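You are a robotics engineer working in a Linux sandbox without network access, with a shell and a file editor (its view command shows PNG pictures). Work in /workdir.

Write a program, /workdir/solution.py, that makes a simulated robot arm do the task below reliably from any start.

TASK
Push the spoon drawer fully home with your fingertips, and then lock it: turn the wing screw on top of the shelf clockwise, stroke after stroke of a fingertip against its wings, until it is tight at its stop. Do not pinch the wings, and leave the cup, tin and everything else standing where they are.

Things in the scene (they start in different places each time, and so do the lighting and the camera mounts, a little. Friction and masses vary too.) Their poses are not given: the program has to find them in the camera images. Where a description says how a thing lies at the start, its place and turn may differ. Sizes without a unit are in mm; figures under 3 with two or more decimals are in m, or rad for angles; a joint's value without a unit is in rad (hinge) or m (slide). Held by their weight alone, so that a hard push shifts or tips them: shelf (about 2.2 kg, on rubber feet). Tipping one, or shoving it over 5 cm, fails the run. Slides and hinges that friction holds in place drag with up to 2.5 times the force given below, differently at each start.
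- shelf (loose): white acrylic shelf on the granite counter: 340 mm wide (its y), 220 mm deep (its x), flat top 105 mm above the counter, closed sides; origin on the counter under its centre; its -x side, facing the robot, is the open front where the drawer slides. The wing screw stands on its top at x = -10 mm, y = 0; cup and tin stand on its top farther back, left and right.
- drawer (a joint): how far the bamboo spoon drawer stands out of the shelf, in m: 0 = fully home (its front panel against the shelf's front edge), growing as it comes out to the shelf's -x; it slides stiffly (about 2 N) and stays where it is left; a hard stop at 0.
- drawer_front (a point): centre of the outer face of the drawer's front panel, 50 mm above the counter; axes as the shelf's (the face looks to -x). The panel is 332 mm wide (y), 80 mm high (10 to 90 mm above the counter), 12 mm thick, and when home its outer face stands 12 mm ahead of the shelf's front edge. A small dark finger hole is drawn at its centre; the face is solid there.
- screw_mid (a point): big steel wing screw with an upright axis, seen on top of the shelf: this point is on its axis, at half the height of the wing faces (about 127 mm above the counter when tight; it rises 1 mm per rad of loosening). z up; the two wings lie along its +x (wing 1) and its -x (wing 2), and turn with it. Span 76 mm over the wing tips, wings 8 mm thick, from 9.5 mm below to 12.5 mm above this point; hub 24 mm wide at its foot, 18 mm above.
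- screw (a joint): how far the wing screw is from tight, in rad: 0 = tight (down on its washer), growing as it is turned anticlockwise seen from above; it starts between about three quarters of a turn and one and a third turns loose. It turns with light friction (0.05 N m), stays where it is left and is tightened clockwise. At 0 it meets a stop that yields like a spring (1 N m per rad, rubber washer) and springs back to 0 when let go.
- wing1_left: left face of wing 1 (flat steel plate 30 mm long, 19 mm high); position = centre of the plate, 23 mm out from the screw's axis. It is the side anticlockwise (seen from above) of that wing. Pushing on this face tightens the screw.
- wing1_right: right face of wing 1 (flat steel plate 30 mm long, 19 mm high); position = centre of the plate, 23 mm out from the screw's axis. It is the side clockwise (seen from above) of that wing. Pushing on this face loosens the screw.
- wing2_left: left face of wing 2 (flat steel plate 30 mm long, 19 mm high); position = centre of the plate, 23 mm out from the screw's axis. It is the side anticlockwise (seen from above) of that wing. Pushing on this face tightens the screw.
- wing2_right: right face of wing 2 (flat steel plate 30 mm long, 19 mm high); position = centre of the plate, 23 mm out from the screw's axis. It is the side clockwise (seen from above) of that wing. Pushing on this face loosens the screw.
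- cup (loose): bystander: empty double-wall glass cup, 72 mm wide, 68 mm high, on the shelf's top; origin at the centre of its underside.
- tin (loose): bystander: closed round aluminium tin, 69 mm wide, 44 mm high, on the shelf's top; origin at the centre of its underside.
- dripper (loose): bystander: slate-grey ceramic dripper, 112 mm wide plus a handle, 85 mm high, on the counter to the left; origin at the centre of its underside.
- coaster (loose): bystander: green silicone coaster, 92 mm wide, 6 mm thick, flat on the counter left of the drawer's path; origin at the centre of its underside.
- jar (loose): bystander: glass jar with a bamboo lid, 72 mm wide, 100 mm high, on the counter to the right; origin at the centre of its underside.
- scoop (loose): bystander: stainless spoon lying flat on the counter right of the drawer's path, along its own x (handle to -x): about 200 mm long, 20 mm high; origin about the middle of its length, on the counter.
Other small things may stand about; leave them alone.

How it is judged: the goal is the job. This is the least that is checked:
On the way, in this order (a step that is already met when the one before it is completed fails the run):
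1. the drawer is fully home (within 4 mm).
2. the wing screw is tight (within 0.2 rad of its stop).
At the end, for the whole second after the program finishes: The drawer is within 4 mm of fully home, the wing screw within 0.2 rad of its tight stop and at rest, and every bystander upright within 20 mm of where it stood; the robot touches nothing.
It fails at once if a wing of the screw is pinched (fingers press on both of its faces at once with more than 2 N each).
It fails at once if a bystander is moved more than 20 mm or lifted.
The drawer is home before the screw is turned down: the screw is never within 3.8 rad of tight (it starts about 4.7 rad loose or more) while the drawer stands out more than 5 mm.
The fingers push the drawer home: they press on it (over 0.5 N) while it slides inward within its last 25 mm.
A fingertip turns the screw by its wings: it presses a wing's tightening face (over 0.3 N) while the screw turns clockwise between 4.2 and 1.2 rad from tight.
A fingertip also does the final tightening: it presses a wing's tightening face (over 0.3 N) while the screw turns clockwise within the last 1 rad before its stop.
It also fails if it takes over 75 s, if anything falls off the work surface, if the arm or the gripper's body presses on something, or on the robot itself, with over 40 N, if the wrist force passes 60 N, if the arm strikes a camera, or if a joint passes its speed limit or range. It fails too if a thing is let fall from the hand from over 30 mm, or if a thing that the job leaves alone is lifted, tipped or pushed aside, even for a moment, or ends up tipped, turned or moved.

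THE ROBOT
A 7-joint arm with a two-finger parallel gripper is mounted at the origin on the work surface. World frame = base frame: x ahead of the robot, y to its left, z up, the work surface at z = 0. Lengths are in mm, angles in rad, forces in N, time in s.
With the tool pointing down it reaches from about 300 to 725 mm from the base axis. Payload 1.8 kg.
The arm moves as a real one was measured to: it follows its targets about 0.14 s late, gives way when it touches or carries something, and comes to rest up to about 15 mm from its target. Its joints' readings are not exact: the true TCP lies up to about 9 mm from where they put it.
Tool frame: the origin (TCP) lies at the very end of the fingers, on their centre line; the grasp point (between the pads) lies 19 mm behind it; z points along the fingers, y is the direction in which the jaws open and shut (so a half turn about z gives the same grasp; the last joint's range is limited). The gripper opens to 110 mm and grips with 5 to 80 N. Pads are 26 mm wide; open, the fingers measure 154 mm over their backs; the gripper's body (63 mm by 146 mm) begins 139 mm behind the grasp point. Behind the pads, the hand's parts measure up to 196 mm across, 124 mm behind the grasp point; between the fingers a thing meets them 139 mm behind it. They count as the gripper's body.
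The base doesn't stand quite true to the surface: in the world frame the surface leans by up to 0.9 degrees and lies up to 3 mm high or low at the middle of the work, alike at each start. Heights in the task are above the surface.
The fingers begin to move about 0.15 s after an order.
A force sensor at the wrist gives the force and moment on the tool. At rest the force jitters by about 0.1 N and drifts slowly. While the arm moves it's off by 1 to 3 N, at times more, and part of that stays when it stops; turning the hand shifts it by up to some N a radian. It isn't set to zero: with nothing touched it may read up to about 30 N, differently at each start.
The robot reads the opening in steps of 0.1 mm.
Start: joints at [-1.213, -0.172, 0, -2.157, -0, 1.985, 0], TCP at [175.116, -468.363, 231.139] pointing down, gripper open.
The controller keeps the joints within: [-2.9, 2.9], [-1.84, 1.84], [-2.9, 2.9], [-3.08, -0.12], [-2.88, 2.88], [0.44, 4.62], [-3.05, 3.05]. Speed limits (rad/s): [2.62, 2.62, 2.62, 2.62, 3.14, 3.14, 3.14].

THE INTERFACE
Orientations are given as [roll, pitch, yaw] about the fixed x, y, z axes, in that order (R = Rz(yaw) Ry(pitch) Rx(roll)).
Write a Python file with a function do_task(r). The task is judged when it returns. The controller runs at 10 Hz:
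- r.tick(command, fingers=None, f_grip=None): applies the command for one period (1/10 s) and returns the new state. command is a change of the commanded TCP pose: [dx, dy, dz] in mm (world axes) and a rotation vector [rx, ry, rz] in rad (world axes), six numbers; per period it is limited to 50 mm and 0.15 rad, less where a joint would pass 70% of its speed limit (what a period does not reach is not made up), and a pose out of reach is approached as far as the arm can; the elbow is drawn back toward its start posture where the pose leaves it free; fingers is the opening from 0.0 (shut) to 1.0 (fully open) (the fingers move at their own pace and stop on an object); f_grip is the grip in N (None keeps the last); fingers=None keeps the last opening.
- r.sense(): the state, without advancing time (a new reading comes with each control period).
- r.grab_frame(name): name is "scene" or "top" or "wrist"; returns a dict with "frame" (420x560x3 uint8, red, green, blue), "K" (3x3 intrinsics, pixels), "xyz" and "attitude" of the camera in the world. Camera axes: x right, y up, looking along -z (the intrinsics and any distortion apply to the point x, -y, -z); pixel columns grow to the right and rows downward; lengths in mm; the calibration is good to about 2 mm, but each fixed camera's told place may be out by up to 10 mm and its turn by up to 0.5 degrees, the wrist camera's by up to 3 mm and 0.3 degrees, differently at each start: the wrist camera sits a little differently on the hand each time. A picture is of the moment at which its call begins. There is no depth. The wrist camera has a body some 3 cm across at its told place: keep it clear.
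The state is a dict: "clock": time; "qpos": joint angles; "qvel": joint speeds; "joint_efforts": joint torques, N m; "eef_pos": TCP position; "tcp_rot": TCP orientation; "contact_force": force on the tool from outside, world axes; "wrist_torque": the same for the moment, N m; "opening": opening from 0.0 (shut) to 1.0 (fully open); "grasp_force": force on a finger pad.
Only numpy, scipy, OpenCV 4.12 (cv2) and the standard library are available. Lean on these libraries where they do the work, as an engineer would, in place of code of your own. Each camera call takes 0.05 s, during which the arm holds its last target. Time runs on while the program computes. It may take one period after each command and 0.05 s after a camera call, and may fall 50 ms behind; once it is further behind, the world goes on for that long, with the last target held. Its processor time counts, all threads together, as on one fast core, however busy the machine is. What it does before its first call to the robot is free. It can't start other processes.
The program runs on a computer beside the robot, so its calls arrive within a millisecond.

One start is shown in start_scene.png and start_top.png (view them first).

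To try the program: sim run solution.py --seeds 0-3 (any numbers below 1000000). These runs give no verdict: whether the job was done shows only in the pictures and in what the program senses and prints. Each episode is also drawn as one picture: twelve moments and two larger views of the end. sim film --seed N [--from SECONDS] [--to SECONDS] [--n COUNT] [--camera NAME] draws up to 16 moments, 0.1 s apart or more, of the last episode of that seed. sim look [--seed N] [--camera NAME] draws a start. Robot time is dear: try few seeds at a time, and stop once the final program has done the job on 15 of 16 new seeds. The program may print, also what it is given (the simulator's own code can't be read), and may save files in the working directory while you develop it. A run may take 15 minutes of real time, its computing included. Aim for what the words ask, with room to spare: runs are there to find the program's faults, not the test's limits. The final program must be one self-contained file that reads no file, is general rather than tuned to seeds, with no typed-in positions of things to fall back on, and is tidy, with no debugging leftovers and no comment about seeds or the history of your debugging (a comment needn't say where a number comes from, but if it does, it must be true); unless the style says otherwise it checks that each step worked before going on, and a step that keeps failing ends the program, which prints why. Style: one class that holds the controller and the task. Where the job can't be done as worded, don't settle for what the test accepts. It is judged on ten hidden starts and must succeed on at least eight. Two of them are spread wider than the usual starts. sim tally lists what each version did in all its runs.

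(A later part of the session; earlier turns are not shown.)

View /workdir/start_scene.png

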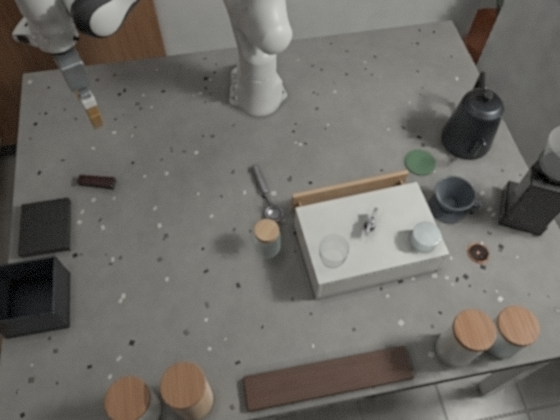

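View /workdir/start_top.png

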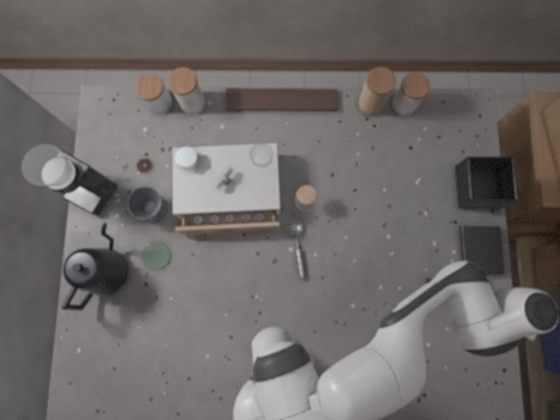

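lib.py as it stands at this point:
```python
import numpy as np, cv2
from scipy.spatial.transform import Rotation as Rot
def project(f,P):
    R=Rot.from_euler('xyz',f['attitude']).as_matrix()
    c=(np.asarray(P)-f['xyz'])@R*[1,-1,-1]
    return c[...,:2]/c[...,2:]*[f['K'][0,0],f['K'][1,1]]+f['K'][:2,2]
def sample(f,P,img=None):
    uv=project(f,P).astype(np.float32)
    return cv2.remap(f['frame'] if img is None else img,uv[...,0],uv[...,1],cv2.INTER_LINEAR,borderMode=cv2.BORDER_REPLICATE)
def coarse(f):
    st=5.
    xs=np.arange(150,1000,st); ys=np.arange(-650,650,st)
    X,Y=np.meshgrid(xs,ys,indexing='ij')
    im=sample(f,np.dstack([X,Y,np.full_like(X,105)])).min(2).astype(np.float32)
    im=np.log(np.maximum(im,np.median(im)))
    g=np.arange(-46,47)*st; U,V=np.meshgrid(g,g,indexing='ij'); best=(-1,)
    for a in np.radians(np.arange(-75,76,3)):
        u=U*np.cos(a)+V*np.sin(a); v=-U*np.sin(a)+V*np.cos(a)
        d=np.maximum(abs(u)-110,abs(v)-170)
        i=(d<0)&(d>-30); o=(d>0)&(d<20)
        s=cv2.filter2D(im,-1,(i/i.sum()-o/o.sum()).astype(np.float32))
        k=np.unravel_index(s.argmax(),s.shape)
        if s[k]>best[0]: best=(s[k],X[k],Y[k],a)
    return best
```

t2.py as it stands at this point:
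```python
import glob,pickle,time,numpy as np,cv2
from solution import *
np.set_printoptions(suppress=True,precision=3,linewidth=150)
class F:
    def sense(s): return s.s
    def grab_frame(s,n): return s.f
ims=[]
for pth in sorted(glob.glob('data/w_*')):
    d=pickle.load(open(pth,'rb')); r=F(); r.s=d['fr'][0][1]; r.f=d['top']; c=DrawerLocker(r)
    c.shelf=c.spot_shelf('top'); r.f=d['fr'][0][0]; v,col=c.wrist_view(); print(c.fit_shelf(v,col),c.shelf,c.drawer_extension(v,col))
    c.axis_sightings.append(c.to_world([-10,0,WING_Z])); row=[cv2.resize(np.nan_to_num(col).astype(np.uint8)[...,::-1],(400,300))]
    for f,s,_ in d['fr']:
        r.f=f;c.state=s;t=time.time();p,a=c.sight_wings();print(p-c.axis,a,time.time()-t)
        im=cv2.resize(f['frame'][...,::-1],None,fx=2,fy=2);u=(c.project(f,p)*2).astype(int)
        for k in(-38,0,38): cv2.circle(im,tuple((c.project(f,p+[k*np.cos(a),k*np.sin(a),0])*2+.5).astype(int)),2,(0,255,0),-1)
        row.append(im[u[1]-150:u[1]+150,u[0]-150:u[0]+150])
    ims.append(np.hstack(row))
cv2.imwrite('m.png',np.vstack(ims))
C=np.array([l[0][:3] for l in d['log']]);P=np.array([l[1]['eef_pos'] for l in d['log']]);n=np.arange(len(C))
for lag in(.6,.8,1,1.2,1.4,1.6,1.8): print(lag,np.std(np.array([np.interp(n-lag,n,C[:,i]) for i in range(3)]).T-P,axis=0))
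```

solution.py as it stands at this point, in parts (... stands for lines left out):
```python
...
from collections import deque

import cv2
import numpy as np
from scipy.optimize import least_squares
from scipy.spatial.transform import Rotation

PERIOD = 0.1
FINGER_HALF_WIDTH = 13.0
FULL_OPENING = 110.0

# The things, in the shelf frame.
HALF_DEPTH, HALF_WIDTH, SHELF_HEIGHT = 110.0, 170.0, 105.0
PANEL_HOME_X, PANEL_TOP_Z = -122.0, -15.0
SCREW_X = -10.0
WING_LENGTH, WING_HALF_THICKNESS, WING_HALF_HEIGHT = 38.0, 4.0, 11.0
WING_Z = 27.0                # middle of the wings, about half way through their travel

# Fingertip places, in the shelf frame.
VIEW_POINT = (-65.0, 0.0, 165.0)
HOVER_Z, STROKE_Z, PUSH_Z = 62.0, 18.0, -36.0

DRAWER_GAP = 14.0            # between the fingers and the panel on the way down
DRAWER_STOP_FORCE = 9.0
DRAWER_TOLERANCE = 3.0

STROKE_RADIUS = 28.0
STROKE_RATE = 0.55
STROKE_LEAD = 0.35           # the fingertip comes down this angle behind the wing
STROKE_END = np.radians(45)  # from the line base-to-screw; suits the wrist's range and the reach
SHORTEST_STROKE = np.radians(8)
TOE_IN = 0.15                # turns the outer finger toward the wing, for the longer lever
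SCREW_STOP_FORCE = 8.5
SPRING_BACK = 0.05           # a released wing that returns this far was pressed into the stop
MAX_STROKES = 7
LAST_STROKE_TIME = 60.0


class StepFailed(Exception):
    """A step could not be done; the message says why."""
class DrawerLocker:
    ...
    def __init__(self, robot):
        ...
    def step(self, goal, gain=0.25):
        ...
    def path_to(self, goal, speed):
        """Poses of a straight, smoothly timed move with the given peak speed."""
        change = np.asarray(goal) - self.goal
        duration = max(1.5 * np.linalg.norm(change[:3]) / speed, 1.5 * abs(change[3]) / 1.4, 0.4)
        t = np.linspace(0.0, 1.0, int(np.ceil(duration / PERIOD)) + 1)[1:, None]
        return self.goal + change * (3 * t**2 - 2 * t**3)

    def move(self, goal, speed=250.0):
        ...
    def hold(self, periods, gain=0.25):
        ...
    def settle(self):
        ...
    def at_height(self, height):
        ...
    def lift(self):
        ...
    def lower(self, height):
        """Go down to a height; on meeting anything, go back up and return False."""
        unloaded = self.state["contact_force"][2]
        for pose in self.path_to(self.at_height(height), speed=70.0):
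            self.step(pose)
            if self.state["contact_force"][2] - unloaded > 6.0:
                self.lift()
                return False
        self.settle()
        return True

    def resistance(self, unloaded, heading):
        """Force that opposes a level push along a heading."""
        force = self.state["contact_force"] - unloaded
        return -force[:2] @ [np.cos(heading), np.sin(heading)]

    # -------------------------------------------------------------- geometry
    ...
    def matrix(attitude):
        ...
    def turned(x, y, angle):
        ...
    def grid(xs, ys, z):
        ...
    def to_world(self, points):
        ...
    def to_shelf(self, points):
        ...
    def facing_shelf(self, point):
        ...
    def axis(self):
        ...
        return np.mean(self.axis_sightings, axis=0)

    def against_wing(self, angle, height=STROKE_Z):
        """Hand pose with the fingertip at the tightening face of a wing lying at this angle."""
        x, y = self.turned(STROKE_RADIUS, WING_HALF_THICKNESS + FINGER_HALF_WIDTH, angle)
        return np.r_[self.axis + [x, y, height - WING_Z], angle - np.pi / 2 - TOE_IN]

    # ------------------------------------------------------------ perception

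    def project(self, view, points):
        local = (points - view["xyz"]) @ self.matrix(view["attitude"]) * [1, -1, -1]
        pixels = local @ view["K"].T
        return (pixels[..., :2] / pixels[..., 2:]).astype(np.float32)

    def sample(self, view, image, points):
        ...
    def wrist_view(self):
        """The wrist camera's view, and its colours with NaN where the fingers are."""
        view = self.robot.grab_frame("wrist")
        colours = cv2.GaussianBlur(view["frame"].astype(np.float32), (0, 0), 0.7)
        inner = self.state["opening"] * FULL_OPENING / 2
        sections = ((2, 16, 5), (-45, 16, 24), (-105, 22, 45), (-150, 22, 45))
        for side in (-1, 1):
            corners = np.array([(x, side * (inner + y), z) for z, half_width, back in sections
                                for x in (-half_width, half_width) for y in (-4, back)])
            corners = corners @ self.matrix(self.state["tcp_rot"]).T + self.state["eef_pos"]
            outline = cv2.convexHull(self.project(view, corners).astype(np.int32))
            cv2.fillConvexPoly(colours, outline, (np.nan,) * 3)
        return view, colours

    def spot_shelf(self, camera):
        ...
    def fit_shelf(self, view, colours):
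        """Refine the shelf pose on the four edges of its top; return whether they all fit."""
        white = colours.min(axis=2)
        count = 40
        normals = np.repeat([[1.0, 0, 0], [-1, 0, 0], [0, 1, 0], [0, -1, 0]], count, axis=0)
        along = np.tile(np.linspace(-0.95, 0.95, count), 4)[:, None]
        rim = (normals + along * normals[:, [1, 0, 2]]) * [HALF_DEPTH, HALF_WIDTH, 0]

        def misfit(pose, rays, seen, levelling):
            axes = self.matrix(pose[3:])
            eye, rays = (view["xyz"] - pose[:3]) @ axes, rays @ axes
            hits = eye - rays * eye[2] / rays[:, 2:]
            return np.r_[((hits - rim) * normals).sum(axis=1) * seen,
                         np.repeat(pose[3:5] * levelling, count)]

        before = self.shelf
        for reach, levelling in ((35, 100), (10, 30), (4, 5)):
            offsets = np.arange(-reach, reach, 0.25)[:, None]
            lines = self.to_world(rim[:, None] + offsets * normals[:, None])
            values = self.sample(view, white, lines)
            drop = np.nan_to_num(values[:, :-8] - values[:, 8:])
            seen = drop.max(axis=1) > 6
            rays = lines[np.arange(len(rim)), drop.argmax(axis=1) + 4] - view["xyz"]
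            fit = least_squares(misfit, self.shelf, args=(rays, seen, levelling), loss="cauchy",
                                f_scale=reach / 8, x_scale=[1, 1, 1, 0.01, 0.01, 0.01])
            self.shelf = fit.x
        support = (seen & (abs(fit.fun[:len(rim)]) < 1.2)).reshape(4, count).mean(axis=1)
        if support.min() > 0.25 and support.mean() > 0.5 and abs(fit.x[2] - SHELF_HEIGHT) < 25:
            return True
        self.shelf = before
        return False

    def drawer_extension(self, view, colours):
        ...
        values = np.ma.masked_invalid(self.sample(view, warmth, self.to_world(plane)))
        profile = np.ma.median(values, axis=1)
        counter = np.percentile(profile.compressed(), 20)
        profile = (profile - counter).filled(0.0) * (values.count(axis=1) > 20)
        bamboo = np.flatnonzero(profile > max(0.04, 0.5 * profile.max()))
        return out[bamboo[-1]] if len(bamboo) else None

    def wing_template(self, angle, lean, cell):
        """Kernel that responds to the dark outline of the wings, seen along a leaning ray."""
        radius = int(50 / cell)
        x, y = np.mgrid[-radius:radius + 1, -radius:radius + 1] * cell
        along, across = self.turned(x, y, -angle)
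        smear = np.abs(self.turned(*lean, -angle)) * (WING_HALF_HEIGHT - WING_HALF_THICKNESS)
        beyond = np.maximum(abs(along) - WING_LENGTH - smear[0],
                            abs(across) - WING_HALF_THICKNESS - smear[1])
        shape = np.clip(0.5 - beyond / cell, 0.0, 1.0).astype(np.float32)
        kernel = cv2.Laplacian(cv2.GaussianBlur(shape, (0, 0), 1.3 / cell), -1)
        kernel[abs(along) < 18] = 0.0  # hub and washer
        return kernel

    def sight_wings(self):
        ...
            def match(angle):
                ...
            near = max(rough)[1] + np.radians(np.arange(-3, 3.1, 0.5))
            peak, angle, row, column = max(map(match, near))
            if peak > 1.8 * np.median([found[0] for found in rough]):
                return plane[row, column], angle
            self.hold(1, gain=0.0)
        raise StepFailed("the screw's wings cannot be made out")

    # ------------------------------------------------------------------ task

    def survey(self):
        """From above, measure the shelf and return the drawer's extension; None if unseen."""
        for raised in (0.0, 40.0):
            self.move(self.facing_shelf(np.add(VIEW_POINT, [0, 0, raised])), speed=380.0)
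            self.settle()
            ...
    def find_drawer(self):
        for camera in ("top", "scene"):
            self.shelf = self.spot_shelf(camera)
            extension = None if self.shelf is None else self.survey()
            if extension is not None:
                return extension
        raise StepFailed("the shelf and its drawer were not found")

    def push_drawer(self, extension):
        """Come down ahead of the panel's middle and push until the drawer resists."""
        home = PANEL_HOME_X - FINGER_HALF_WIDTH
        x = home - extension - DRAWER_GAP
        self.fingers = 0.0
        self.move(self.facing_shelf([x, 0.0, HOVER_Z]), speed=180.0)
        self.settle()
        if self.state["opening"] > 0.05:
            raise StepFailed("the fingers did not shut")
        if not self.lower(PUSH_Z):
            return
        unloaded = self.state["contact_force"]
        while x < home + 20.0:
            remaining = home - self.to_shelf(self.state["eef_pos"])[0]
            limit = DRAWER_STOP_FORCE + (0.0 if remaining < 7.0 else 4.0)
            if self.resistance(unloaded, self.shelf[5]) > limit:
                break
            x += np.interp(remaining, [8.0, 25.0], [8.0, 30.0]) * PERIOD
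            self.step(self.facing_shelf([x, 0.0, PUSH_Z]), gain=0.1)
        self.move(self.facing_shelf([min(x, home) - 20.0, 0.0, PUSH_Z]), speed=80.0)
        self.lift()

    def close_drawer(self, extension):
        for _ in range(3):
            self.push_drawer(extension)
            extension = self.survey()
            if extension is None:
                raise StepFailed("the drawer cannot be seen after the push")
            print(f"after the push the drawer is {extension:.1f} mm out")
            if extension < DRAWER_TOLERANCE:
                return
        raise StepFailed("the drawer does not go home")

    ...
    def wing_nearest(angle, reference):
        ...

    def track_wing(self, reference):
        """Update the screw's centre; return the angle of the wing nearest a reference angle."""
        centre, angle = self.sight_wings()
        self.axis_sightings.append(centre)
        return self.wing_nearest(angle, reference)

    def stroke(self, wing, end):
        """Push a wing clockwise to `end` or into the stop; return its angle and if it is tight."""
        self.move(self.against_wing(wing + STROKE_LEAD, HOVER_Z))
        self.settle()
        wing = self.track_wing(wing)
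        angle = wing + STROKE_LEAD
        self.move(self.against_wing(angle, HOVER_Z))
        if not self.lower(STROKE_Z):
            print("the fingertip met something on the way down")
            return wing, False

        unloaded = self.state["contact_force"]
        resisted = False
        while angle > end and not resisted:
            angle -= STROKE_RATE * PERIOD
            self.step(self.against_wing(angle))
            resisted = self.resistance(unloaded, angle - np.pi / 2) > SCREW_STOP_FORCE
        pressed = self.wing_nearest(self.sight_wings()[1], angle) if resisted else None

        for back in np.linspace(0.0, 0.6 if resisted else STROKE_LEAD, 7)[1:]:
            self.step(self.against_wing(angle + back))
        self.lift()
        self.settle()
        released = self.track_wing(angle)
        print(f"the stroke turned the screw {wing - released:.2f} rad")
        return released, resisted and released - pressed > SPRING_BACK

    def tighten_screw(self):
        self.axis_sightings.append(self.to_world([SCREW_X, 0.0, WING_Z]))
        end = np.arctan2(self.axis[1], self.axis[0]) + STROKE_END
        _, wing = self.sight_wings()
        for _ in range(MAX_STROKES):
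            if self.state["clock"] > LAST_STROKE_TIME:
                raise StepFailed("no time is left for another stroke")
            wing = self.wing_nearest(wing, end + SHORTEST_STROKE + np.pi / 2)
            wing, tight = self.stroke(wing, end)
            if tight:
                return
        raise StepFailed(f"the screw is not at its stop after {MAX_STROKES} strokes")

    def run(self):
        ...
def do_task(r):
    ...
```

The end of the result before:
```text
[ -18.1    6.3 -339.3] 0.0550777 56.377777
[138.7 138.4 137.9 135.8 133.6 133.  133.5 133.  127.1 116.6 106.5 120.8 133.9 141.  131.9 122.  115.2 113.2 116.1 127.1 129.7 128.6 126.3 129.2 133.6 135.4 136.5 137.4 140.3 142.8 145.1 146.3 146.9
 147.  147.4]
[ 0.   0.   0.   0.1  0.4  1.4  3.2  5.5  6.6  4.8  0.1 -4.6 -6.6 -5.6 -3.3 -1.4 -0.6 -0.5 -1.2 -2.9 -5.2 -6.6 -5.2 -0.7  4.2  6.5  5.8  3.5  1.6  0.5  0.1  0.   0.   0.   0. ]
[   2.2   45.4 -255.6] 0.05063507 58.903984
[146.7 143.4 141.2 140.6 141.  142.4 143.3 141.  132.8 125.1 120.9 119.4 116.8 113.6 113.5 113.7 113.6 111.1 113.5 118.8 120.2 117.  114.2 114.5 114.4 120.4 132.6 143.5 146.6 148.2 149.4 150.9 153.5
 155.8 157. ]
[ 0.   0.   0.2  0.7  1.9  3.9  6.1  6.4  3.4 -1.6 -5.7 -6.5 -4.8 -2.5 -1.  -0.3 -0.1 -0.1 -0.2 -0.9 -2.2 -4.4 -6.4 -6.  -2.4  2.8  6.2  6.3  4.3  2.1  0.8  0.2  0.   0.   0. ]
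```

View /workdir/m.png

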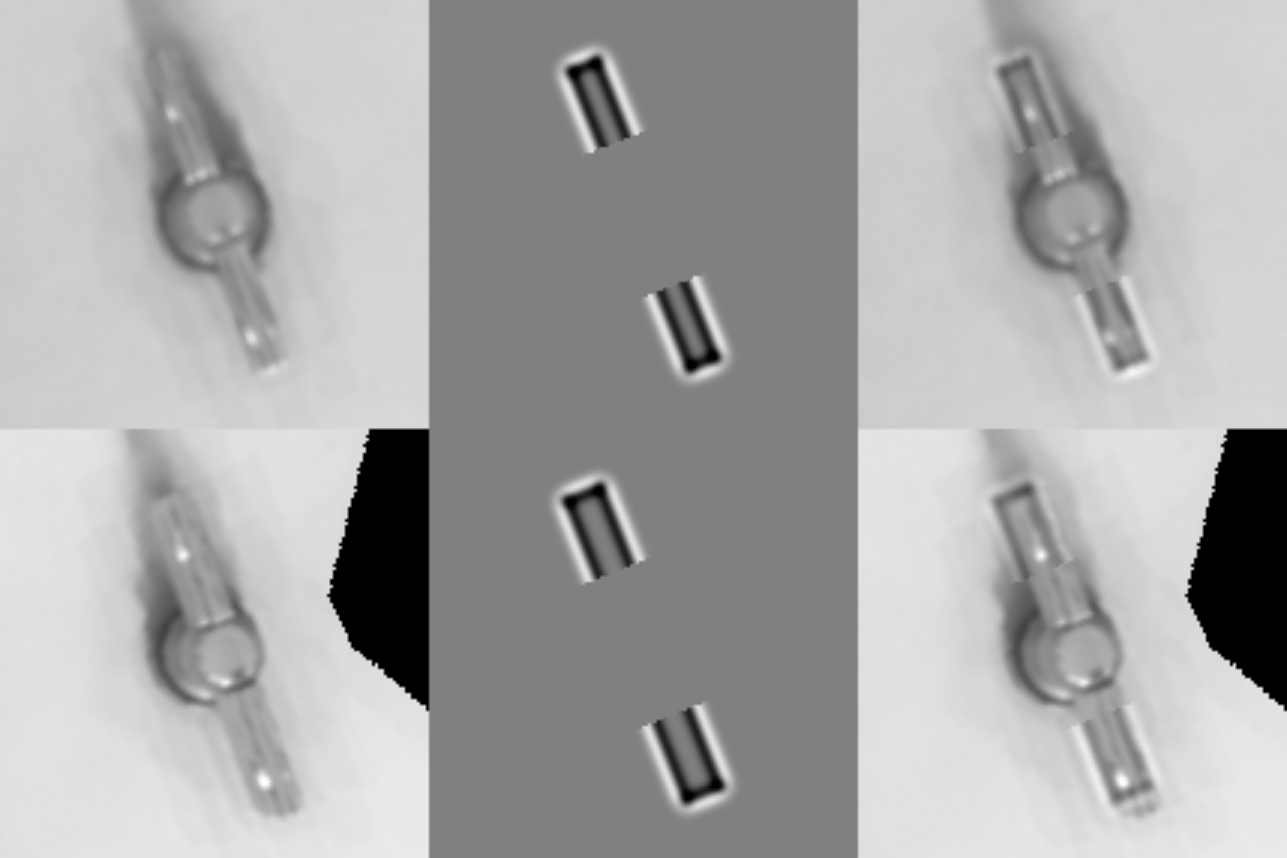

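```bash
cd /workdir; python3 - <<'E'
s=open('solution.py').read()
a=s.index('    def wing_template'); b=s.index('    # ------------------------------------------------------------------ task')
s=s[:a]+'''    def screw_template(self, angle, lean, cell):
        """The screw's silhouette at the wings' height, seen along a leaning ray."""
        radius = int(48 / cell)
        x, y = np.mgrid[-radius:radius + 1, -radius:radius + 1] * cell
        along, across = self.turned(x, y, -angle)
        smear = np.abs(self.turned(*lean, -angle)) * WING_HALF_HEIGHT
        wings = np.maximum(abs(along) - WING_LENGTH - smear[0],
                           abs(across) - WING_HALF_THICKNESS - smear[1])
        washer = np.hypot(x - lean[0] * WING_Z, y - lean[1] * WING_Z) - WASHER_RADIUS
        return np.clip(1.0 - np.minimum(wings, washer) / 2, 0.0, 1.0).astype(np.float32)

    def sight_wings(self):
        """The screw's centre and the wings' world angle (modulo a half turn).

        The steel can be as grey as its shadow, but only the steel shows fine detail. The detail's
        shape gives the centre and a rough angle; its streaks along the wings refine the angle.
        """
        cell = 0.7
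        span = np.arange(-58.0, 58.0, cell)
        plane = self.grid(span, span, 0.0) + self.axis
        view, colours = self.wrist_view()
        grey = np.log(colours.mean(axis=2) + 20)
        detail = cv2.GaussianBlur(grey, (3, 3), 0.5) - cv2.GaussianBlur(grey, (5, 5), 1.2)
        detail = np.tanh(np.nan_to_num(detail) / 0.04)
        patch = np.nan_to_num(self.sample(view, abs(detail), plane))
        ray = self.axis - view["xyz"]

        matches = []
        for angle in np.radians(np.arange(0, 180, 5)):
            template = self.screw_template(angle, ray[:2] / ray[2], cell)
            scores = cv2.matchTemplate(patch, template, cv2.TM_CCOEFF_NORMED)
            _, peak, _, (column, row) = cv2.minMaxLoc(scores)
            matches.append((peak, angle, row + len(template) // 2, column + len(template) // 2))
        peak, rough, row, column = max(matches)
        if peak < 0.3 or peak < 1.15 * np.median([match[0] for match in matches]):
            raise StepFailed("the screw's wings cannot be made out")
        centre = plane[row, column]

        def streakiness(angle):
            reach = np.arange(14.0, WING_LENGTH, 0.5)
            along, across = np.meshgrid(np.r_[-reach, reach], np.arange(-10.0, 10.0, 0.3))
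            strip = centre + np.dstack([*self.turned(along, across, angle), np.zeros_like(along)])
            return np.nan_to_num(self.sample(view, detail, strip)).mean(axis=1).var()

        return centre, max(rough + np.arange(-0.1, 0.1, 0.005), key=streakiness)

'''+s[b:]
s=s.replace('colours = cv2.GaussianBlur(view["frame"].astype(np.float32), (0, 0), 0.7)','colours = view["frame"].astype(np.float32)')
s=s.replace('white = colours.min(axis=2)','white = cv2.GaussianBlur(colours.min(axis=2), (3, 3), 0.7)')
s=s.replace('WING_Z = 27.0 ','WASHER_RADIUS = 14.0\nWING_Z = 27.0 ')
open('solution.py','w').write(s)
E
sed -i 's/^from solution import \*/exec(open("solution.py").read().replace("        if peak < 0.3","        print(round(peak,2),round(np.median([m[0] for m in matches]),2),round(rough,2),end=\\" \\")\\n        if peak < 0.3"))/' t2.py; python3 t2.py | head -15
```

View /workdir/m.png

```text
True [648.313 160.8   112.037   0.006  -0.007   0.433] 48.25
0.8 0.43 0.35 [-0.6  0.1  0. ] 0.33906585039886594 0.06002402305603027
0.78 0.46 0.35 [-2.  -0.6  0. ] 0.33906585039886594 0.06046104431152344
0.73 0.39 0.35 [ 0.1 -4.1  0. ] 0.33906585039886594 0.06004619598388672
0.81 0.45 0.35 [2.2 2.9 0. ] 0.34406585039886595 0.060881853103637695
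True [637.646   9.127 111.215  -0.001  -0.004   0.132] 48.0
0.81 0.45 1.22 [-0.6  0.8  0. ] 1.2617304763960306 0.05890202522277832
0.79 0.39 1.31 [-2.   0.1  0. ] 1.2639969389957473 0.057137250900268555
0.73 0.49 1.22 [ 2.2 -1.3  0. ] 1.2617304763960306 0.05706071853637695
0.7 0.51 1.22 [0.1 4.3 0. ] 1.3167304763960308 0.057288408279418945
True [650.374  98.278 112.556   0.009  -0.004   0.29 ] 62.25
0.83 0.46 2.18 [-0.6  0.8  0. ] 2.1516615649929123 0.05802106857299805
0.82 0.43 2.18 [-2.   0.1  0. ] 2.1516615649929123 0.05803799629211426
0.79 0.52 2.18 [ 2.9 -2.   0. ] 2.156661564992912 0.0579679012298584
0.7 0.49 2.18 [0.1 3.6 0. ] 2.161661564992912 0.05779385566711426
```

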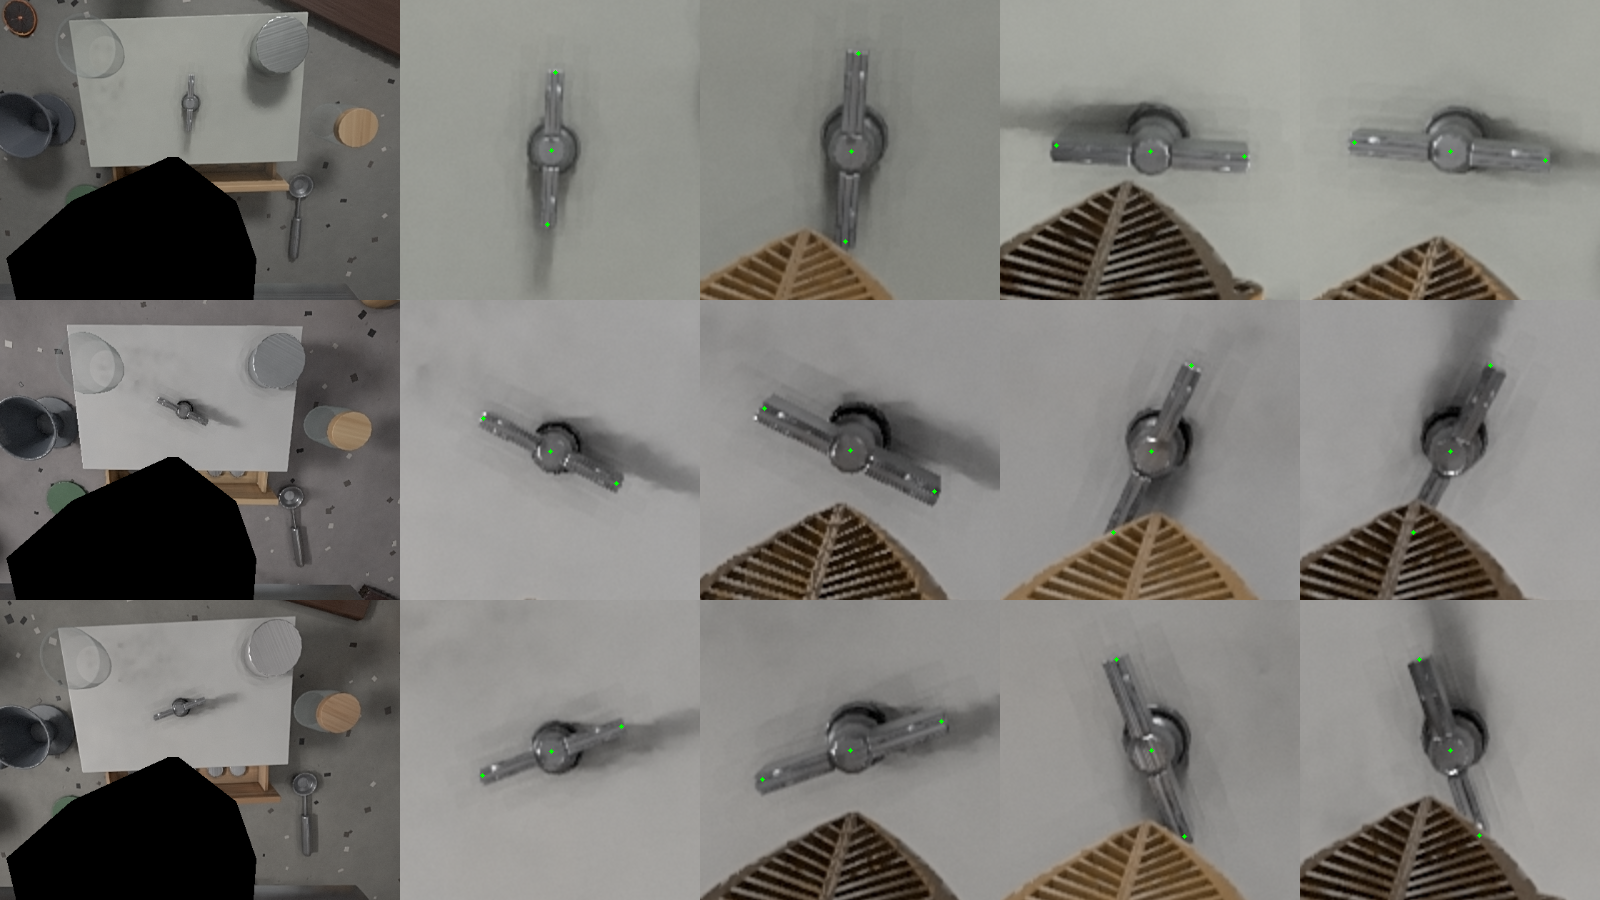

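```bash
cd /workdir; cat > wrap.txt <<'E'

import pickle
class Rec:
    def __init__(s,r): s.r=r; s.log=[]; s.fr=[]; s.c=None; s.w=[]
    def sense(s): return s.r.sense()
    def tick(s,*a):
        import sys
        st=s.r.tick(*a); s.log.append((s.c.goal.copy(),s.c.commanded.copy(),st,sys._getframe(2).f_code.co_name,s.c.axis if s.c.axis_sightings else None,s.c.shelf)); return st
    def grab_frame(s,n):
        f=s.r.grab_frame(n); s.fr.append((n,f,s.c.state)); return f
def do_task(r):
    rec=Rec(r); c=rec.c=DrawerLocker(rec); sw=c.sight_wings; fs=c.fit_shelf
    def sw2():
        p,a=sw(); print('   t%.1f wings'%c.state['clock'],np.round(p,1),round(a,3),'rel shelf',round((a-c.shelf[5])%np.pi,3)); rec.w.append((len(rec.fr)-1,p,a)); return p,a
    def fs2(*a):
        ok=fs(*a); print('   t%.1f shelf'%c.state['clock'],ok,*np.round(c.shelf,3)); return ok
    c.sight_wings=sw2; c.fit_shelf=fs2
    try: c.run()
    finally:
        tag=int(abs(rec.fr[0][1]['xyz'][0])*1000); print('tag',tag)
        pickle.dump((rec.log,rec.fr,rec.w),open(f'data/r_{tag}.pkl','wb'))
E
cat > plot.py <<'E'
import sys,pickle,numpy as np,cv2
from lib import project
rows=[]
for tag in sys.argv[1:]:
    log,fr,w=pickle.load(open(f'data/r_{tag}.pkl','rb'))
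    t=np.array([l[2]['clock'] for l in log]); F=np.array([l[2]['contact_force'] for l in log]); F=F-F[45]
    G=np.array([l[0] for l in log]); C=np.array([l[1] for l in log]); P=np.array([l[2]['eef_pos'] for l in log])
    h=np.c_[np.cos(G[:,3]),np.sin(G[:,3])]; n=np.c_[-h[:,1],h[:,0]]
    rad=np.array([np.linalg.norm((p-l[4])[:2])-32.8 if l[4] is not None else 0 for p,l in zip(P,log)])
    zz=np.array([p[2]-l[0][2] if l[3] in('stroke','push_drawer','sweep') else 0 for p,l in zip(P,log)])
    im=np.full((300,1600,3),255,np.uint8)
    for v in range(-10,21,5): cv2.line(im,(0,200-v*10),(1600,200-v*10),(200,200,200)); cv2.putText(im,str(v),(0,200-v*10),0,.4,(0,0,0))
    for v in range(0,66,5): cv2.line(im,(v*25,0),(v*25,300),(220,220,220)); cv2.putText(im,str(v),(v*25,295),0,.4,(0,0,0))
    for k,(nm,y,c) in enumerate([('push F',-(F[:,:2]*h).sum(1),(0,0,255)),('side F',(F[:,:2]*n).sum(1),(0,160,0)),('Fz',F[:,2],(255,0,0)),('radius err',rad,(0,0,0)),('z err',zz,(200,0,200)),('cmd lead',((C[:,:2]-P[:,:2])*h).sum(1),(0,180,255))]):
        cv2.polylines(im,[np.c_[t*25,200-np.clip(y,-10,20)*10].astype(np.int32)],False,c,1,cv2.LINE_AA); cv2.putText(im,nm,(1500,15+14*k),0,.45,c)
    rows.append(im); st=np.zeros((130,1600,3),np.uint8)
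    for j,(i,p,a) in enumerate(w[-12:]):
        f=fr[i][1]; q=f['frame'][...,::-1].copy(); u=project(f,p).astype(int)
        for k in(-38,0,38): cv2.circle(q,tuple(np.round(project(f,p+[k*np.cos(a),k*np.sin(a),0])).astype(int)),1,(0,255,0),-1)
        st[:,j*130:j*130+130]=q[u[1]-65:u[1]+65,u[0]-65:u[0]+65]
    rows.append(st)
cv2.imwrite('m.png',np.vstack(rows))
E
cat solution.py wrap.txt > dbg.py; sim run dbg.py --seeds 0-1 | tee out; python3 plot.py $(awk '/tag/{print $2}' out)
```

View /workdir/m.png

```text
seed 0: ran (69.58 s, 0.13 s of it while the program computed)
  peaks (forces smoothed over 0.04 s; joint_speed as a share of its limit): {'wrist_N': 9.44, 'joint_speed': 0.44}
  printed:
       t3.3 shelf True 650.289 98.447 112.384 0.008 -0.003 0.291
    the drawer is 61.5 mm out
       t16.0 shelf True 650.401 98.678 112.641 0.007 -0.005 0.29
    after the push the drawer is 0.2 mm out
       t16.0 wings [640.1  95.7 139.6] 2.247 rel shelf 1.957
       t17.8 wings [640.8  92.9 139.6] 2.157 rel shelf 1.867
       t25.1 wings [638.8  97.1 139.6] 0.98 rel shelf 0.69
    the stroke turned the screw 1.18 rad
       t29.7 wings [645.5  94.4 139.6] 0.975 rel shelf 0.685
       t40.6 wings [639.4  96.6 139.6] 0.945 rel shelf 0.655
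    the stroke turned the screw 3.17 rad
       t45.2 wings [645.4  94.9 139.6] 0.94 rel shelf 0.65
       t56.0 wings [640.4  96.5 139.6] 0.965 rel shelf 0.675
    the stroke turned the screw 3.12 rad
       t60.6 wings [645.1  95.8 139.6] 0.96 rel shelf 0.67
       t66.0 wings [643.6  94.2 139.6] 3.144 rel shelf 2.854
       t68.2 wings [643.6  94.2 139.6] 0.287 rel shelf 3.138
    the stroke turned the screw 0.67 rad
    done: the drawer is home, and the screw sprang back from its stop
    tag 214232
seed 1: ran (57.39 s, 0.14 s of it while the program computed)
  peaks (forces smoothed over 0.04 s; joint_speed as a share of its limit): {'wrist_N': 10.98, 'joint_speed': 0.45}
  printed:
       t4.1 shelf True 648.233 160.998 112.061 0.005 -0.006 0.434
    the drawer is 48.0 mm out
       t15.7 shelf True 648.208 161.205 112.16 0.004 -0.004 0.434
    after the push the drawer is 1.8 mm out
       t15.7 wings [637.8 157.  139.1] 0.344 rel shelf 3.052
       t18.7 wings [641.3 152.1 139.1] 0.339 rel shelf 3.047
       t28.2 wings [638.2 158.1 139.1] 1.072 rel shelf 0.638
    the stroke turned the screw 2.41 rad
       t32.8 wings [641.9 153.1 139.1] 1.077 rel shelf 0.643
       t43.7 wings [639.4 157.8 139.1] 1.062 rel shelf 0.628
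    the stroke turned the screw 3.16 rad
       t48.3 wings [640.8 153.4 139.1] 1.062 rel shelf 0.628
       t53.8 wings [637.4 156.4 139.1] 3.149 rel shelf 2.715
       t56.0 wings [638.1 153.6 139.1] 0.429 rel shelf 3.137
    the stroke turned the screw 0.63 rad
    done: the drawer is home, and the screw sprang back from its stop
    tag 191903
seed 0 drawn, picture: /workdir/pics/film_18_0.png
seed 1 drawn, picture: /workdir/pics/film_18_1.png
2 run
```

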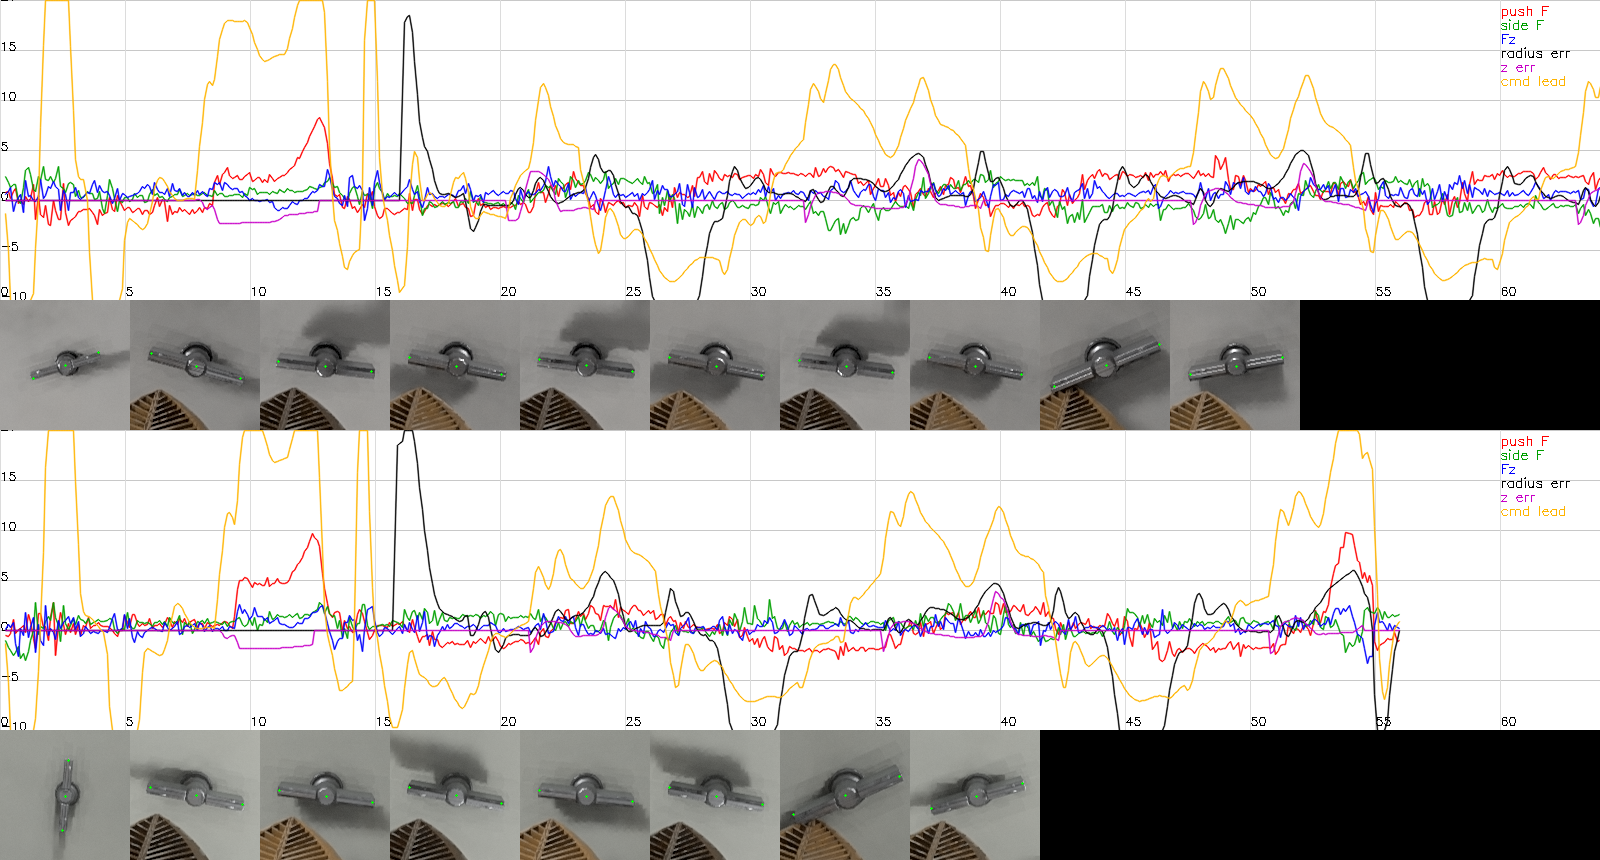

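```bash
cd /workdir; python3 - <<'E'
s=open('solution.py').read()
def rep(a,b):
    global s
    assert a in s,a
    s=s.replace(a,b)
a=s.index('        duration = max(1.5'); b=s.index('    def move(')
s=s[:a]+'''        cruise = max(np.linalg.norm(change[:3]) / speed, abs(change[3]) / TURN_RATE, PERIOD)
        ramp = 6 if speed > 300 else 4
        pace = np.convolve(np.ones(int(np.ceil(cruise / PERIOD))), np.ones(ramp))
        return self.goal + change * (np.cumsum(pace) / pace.sum())[:, None]

'''+s[b:]
rep('PERIOD = 0.1\n','PERIOD = 0.1\nTURN_RATE = 1.45\n')
rep('STROKE_RATE = 0.55','STROKE_RATE = 0.9\nMAX_RUN_AHEAD = 0.33         # of the goal over the fingertip, so that force builds up gently')
rep('STROKE_RADIUS = 28.0','STROKE_RADIUS = 27.0')
rep('SPRING_BACK = 0.05 ','SPRING_BACK = 0.07 ')
rep('SCREW_STOP_FORCE = 8.5','SCREW_STOP_FORCE = 8.0')
rep('''        unloaded = self.state["contact_force"]
        while x <''','''        unloaded, free_trim = self.state["contact_force"], self.trim
        while x <''')
rep('''        self.move(self.facing_shelf([min(x, home) - 20.0''','''        self.relax(free_trim)
        self.move(self.facing_shelf([min(x, home) - 20.0''')
rep('''    def resistance(self''','''    def relax(self, free_trim):
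        """Hand the trim built up in a push over to the goal, so that the next move unwinds it."""
        shift = self.trim - free_trim
        self.goal = self.goal + np.r_[shift, 0.0]
        self.trim = free_trim

    def resistance(self''')
a=s.index('    def stroke('); b=s.index('    def tighten_screw')
s=s[:a]+'''    def sweep(self, angle, end):
        """Circle clockwise round the screw to `end`; return True early if the wing resists."""
        unloaded, free_trim = self.state["contact_force"], self.trim
        loads = deque([0.0, 0.0], maxlen=2)
        for _ in range(70):
            advanced = np.clip(self.fingertip_angle() - MAX_RUN_AHEAD,
                               angle - STROKE_RATE * PERIOD, angle)
            # The trim that overcomes friction points along the path, so it turns with the path.
            x, y, z = self.trim - free_trim
            self.trim = free_trim + [*self.turned(x, y, advanced - angle), z]
            angle = advanced
            self.step(self.against_wing(angle))
            loads.append(self.resistance(unloaded, angle - np.pi / 2))
            if angle < end or np.mean(loads) > SCREW_STOP_FORCE:
                break
        self.relax(free_trim)
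        return np.mean(loads) > SCREW_STOP_FORCE

    def stroke(self, wing, end):
        """Push a wing clockwise to `end` or into the stop; return its angle and if it is tight."""
        self.move(self.against_wing(wing + STROKE_LEAD, HOVER_Z))
        self.hold(3)
        wing = self.track_wing(wing)
        self.step(self.against_wing(wing + STROKE_LEAD, HOVER_Z))
        self.settle()
        if not self.lower(STROKE_Z):
            print("the fingertip met something on the way down")
            return wing, False

        resisted = self.sweep(wing + STROKE_LEAD, end)
        pressed = self.fingertip_angle()
        if resisted:
            pressed = self.wing_nearest(self.sight_wings()[1], pressed)
        for back in (0.4, 0.8) if resisted else (0.35,):
            self.move(self.against_wing(pressed + back), speed=80.0)
        self.lift()
        self.hold(2)
        released = self.track_wing(pressed)
        print(f"the stroke turned the screw {wing - released:.2f} rad")
        return released, resisted and released - pressed > SPRING_BACK

'''+s[b:]
rep('''    # ------------------------------------------------------------ perception''','''    def fingertip_angle(self):
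        """The angle of a wing whose tightening face would touch the fingertip now."""
        x, y, _ = self.state["eef_pos"] - self.axis
        angle = np.arctan2(y, x) - np.arctan2(CONTACT_OFFSET, STROKE_RADIUS)
        intended = self.goal[3] + np.pi / 2 + TOE_IN
        return intended + (angle - intended + np.pi) % (2 * np.pi) - np.pi

    # ------------------------------------------------------------ perception''')
rep('STROKE_RADIUS, WING_HALF_THICKNESS + FINGER_HALF_WIDTH, angle','STROKE_RADIUS, CONTACT_OFFSET, angle')
rep('STROKE_RATE = 0.9','CONTACT_OFFSET = WING_HALF_THICKNESS + FINGER_HALF_WIDTH\nSTROKE_RATE = 0.9')
open('solution.py','w').write(s)
E
cat solution.py wrap.txt > dbg.py; sim run dbg.py --seeds 0,4,10 | tee out; python3 plot.py $(awk '/tag/{print $2}' out)
```

View /workdir/m.png

```text
seed 0: ran (55.58 s, 0.13 s of it while the program computed)
  peaks (forces smoothed over 0.04 s; joint_speed as a share of its limit): {'wrist_N': 9.13, 'joint_speed': 0.47}
  printed:
       t3.5 shelf True 650.324 98.461 112.512 0.008 -0.003 0.29
    the drawer is 61.5 mm out
       t16.3 shelf True 650.397 98.565 112.633 0.008 -0.005 0.29
    after the push the drawer is 0.2 mm out
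       t16.3 wings [640.8  95.5 139.6] 2.152 rel shelf 1.862
       t17.5 wings [640.8  92.7 139.6] 2.157 rel shelf 1.867
       t23.4 wings [638.8  97.  139.6] 0.898 rel shelf 0.608
    the stroke turned the screw 1.26 rad
       t26.3 wings [646.2  94.3 139.6] 0.893 rel shelf 0.603
       t34.1 wings [639.1  96.4 139.6] 0.888 rel shelf 0.598
    the stroke turned the screw 3.15 rad
       t36.9 wings [645.6  94.8 139.6] 0.883 rel shelf 0.593
       t44.7 wings [639.6  95.7 139.6] 0.868 rel shelf 0.578
    the stroke turned the screw 3.16 rad
       t47.5 wings [644.8  95.3 139.6] 0.868 rel shelf 0.578
       t51.8 wings [643.7  94.9 139.6] 3.149 rel shelf 2.86
       t54.2 wings [644.4  94.2 139.6] 0.287 rel shelf 3.139
    the stroke turned the screw 0.58 rad
    done: the drawer is home, and the screw sprang back from its stop
    tag 214232
seed 4: ran (46.03 s, 0.08 s of it while the program computed)
  peaks (forces smoothed over 0.04 s; joint_speed as a share of its limit): {'wrist_N': 9.81, 'joint_speed': 0.46}
  printed:
       t3.3 shelf True 699.324 -18.95 109.281 0.006 -0.004 0.037
    the drawer is 54.0 mm out
       t15.2 shelf True 699.306 -18.739 109.409 0.005 -0.006 0.037
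    after the push the drawer is 0.8 mm out
       t15.2 wings [688.6 -19.9 136.3] 2.9 rel shelf 2.863
       t17.0 wings [689.3 -21.3 136.3] 2.9 rel shelf 2.863
       t23.1 wings [687.9 -19.5 136.3] 0.641 rel shelf 0.604
    the stroke turned the screw 2.26 rad
       t25.9 wings [689.4 -20.3 136.3] 0.636 rel shelf 0.599
       t34.4 wings [688.7 -19.8 136.3] 0.765 rel shelf 0.728
    the stroke turned the screw 3.01 rad
       t37.2 wings [689.2 -19.9 136.3] 0.765 rel shelf 0.728
       t42.4 wings [689.8 -19.  136.3] 2.888 rel shelf 2.85
       t44.7 wings [689.1 -20.4 136.3] 0.035 rel shelf 3.139
    the stroke turned the screw 0.73 rad
    done: the drawer is home, and the screw sprang back from its stop
    tag 193791
seed 10: ran (43.63 s, 0.07 s of it while the program computed)
  peaks (forces smoothed over 0.04 s; joint_speed as a share of its limit): {'wrist_N': 9.32, 'joint_speed': 0.47}
  printed:
       t2.4 shelf True 576.744 -171.186 110.614 0.004 -0.006 -0.411
    the drawer is 50.8 mm out
       t14.5 shelf True 577.026 -170.882 110.661 0.004 -0.006 -0.412
    after the push the drawer is 0.8 mm out
       t14.5 wings [ 567.8 -166.8  137.6] 1.574 rel shelf 1.985
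       t15.7 wings [ 565.  -168.9  137.6] 1.494 rel shelf 1.905
       t21.5 wings [ 567.8 -166.4  137.6] 0.489 rel shelf 0.9
    the stroke turned the screw 1.00 rad
       t24.4 wings [ 568.6 -173.9  137.6] 0.489 rel shelf 0.9
       t32.5 wings [ 568.3 -167.2  137.6] 0.436 rel shelf 0.848
    the stroke turned the screw 3.19 rad
       t35.3 wings [ 567.9 -173.3  137.6] 0.436 rel shelf 0.848
       t39.9 wings [ 566.8 -170.2  137.6] 2.451 rel shelf 2.863
       t42.3 wings [ 566.8 -173.   137.6] 2.73 rel shelf 0.0
    the stroke turned the screw 0.85 rad
    done: the drawer is home, and the screw sprang back from its stop
    tag 231166
seed 0 drawn, picture: /workdir/pics/film_21_0.png
seed 4 drawn, picture: /workdir/pics/film_21_4.png
seed 10 drawn, picture: /workdir/pics/film_21_10.png
3 run
```

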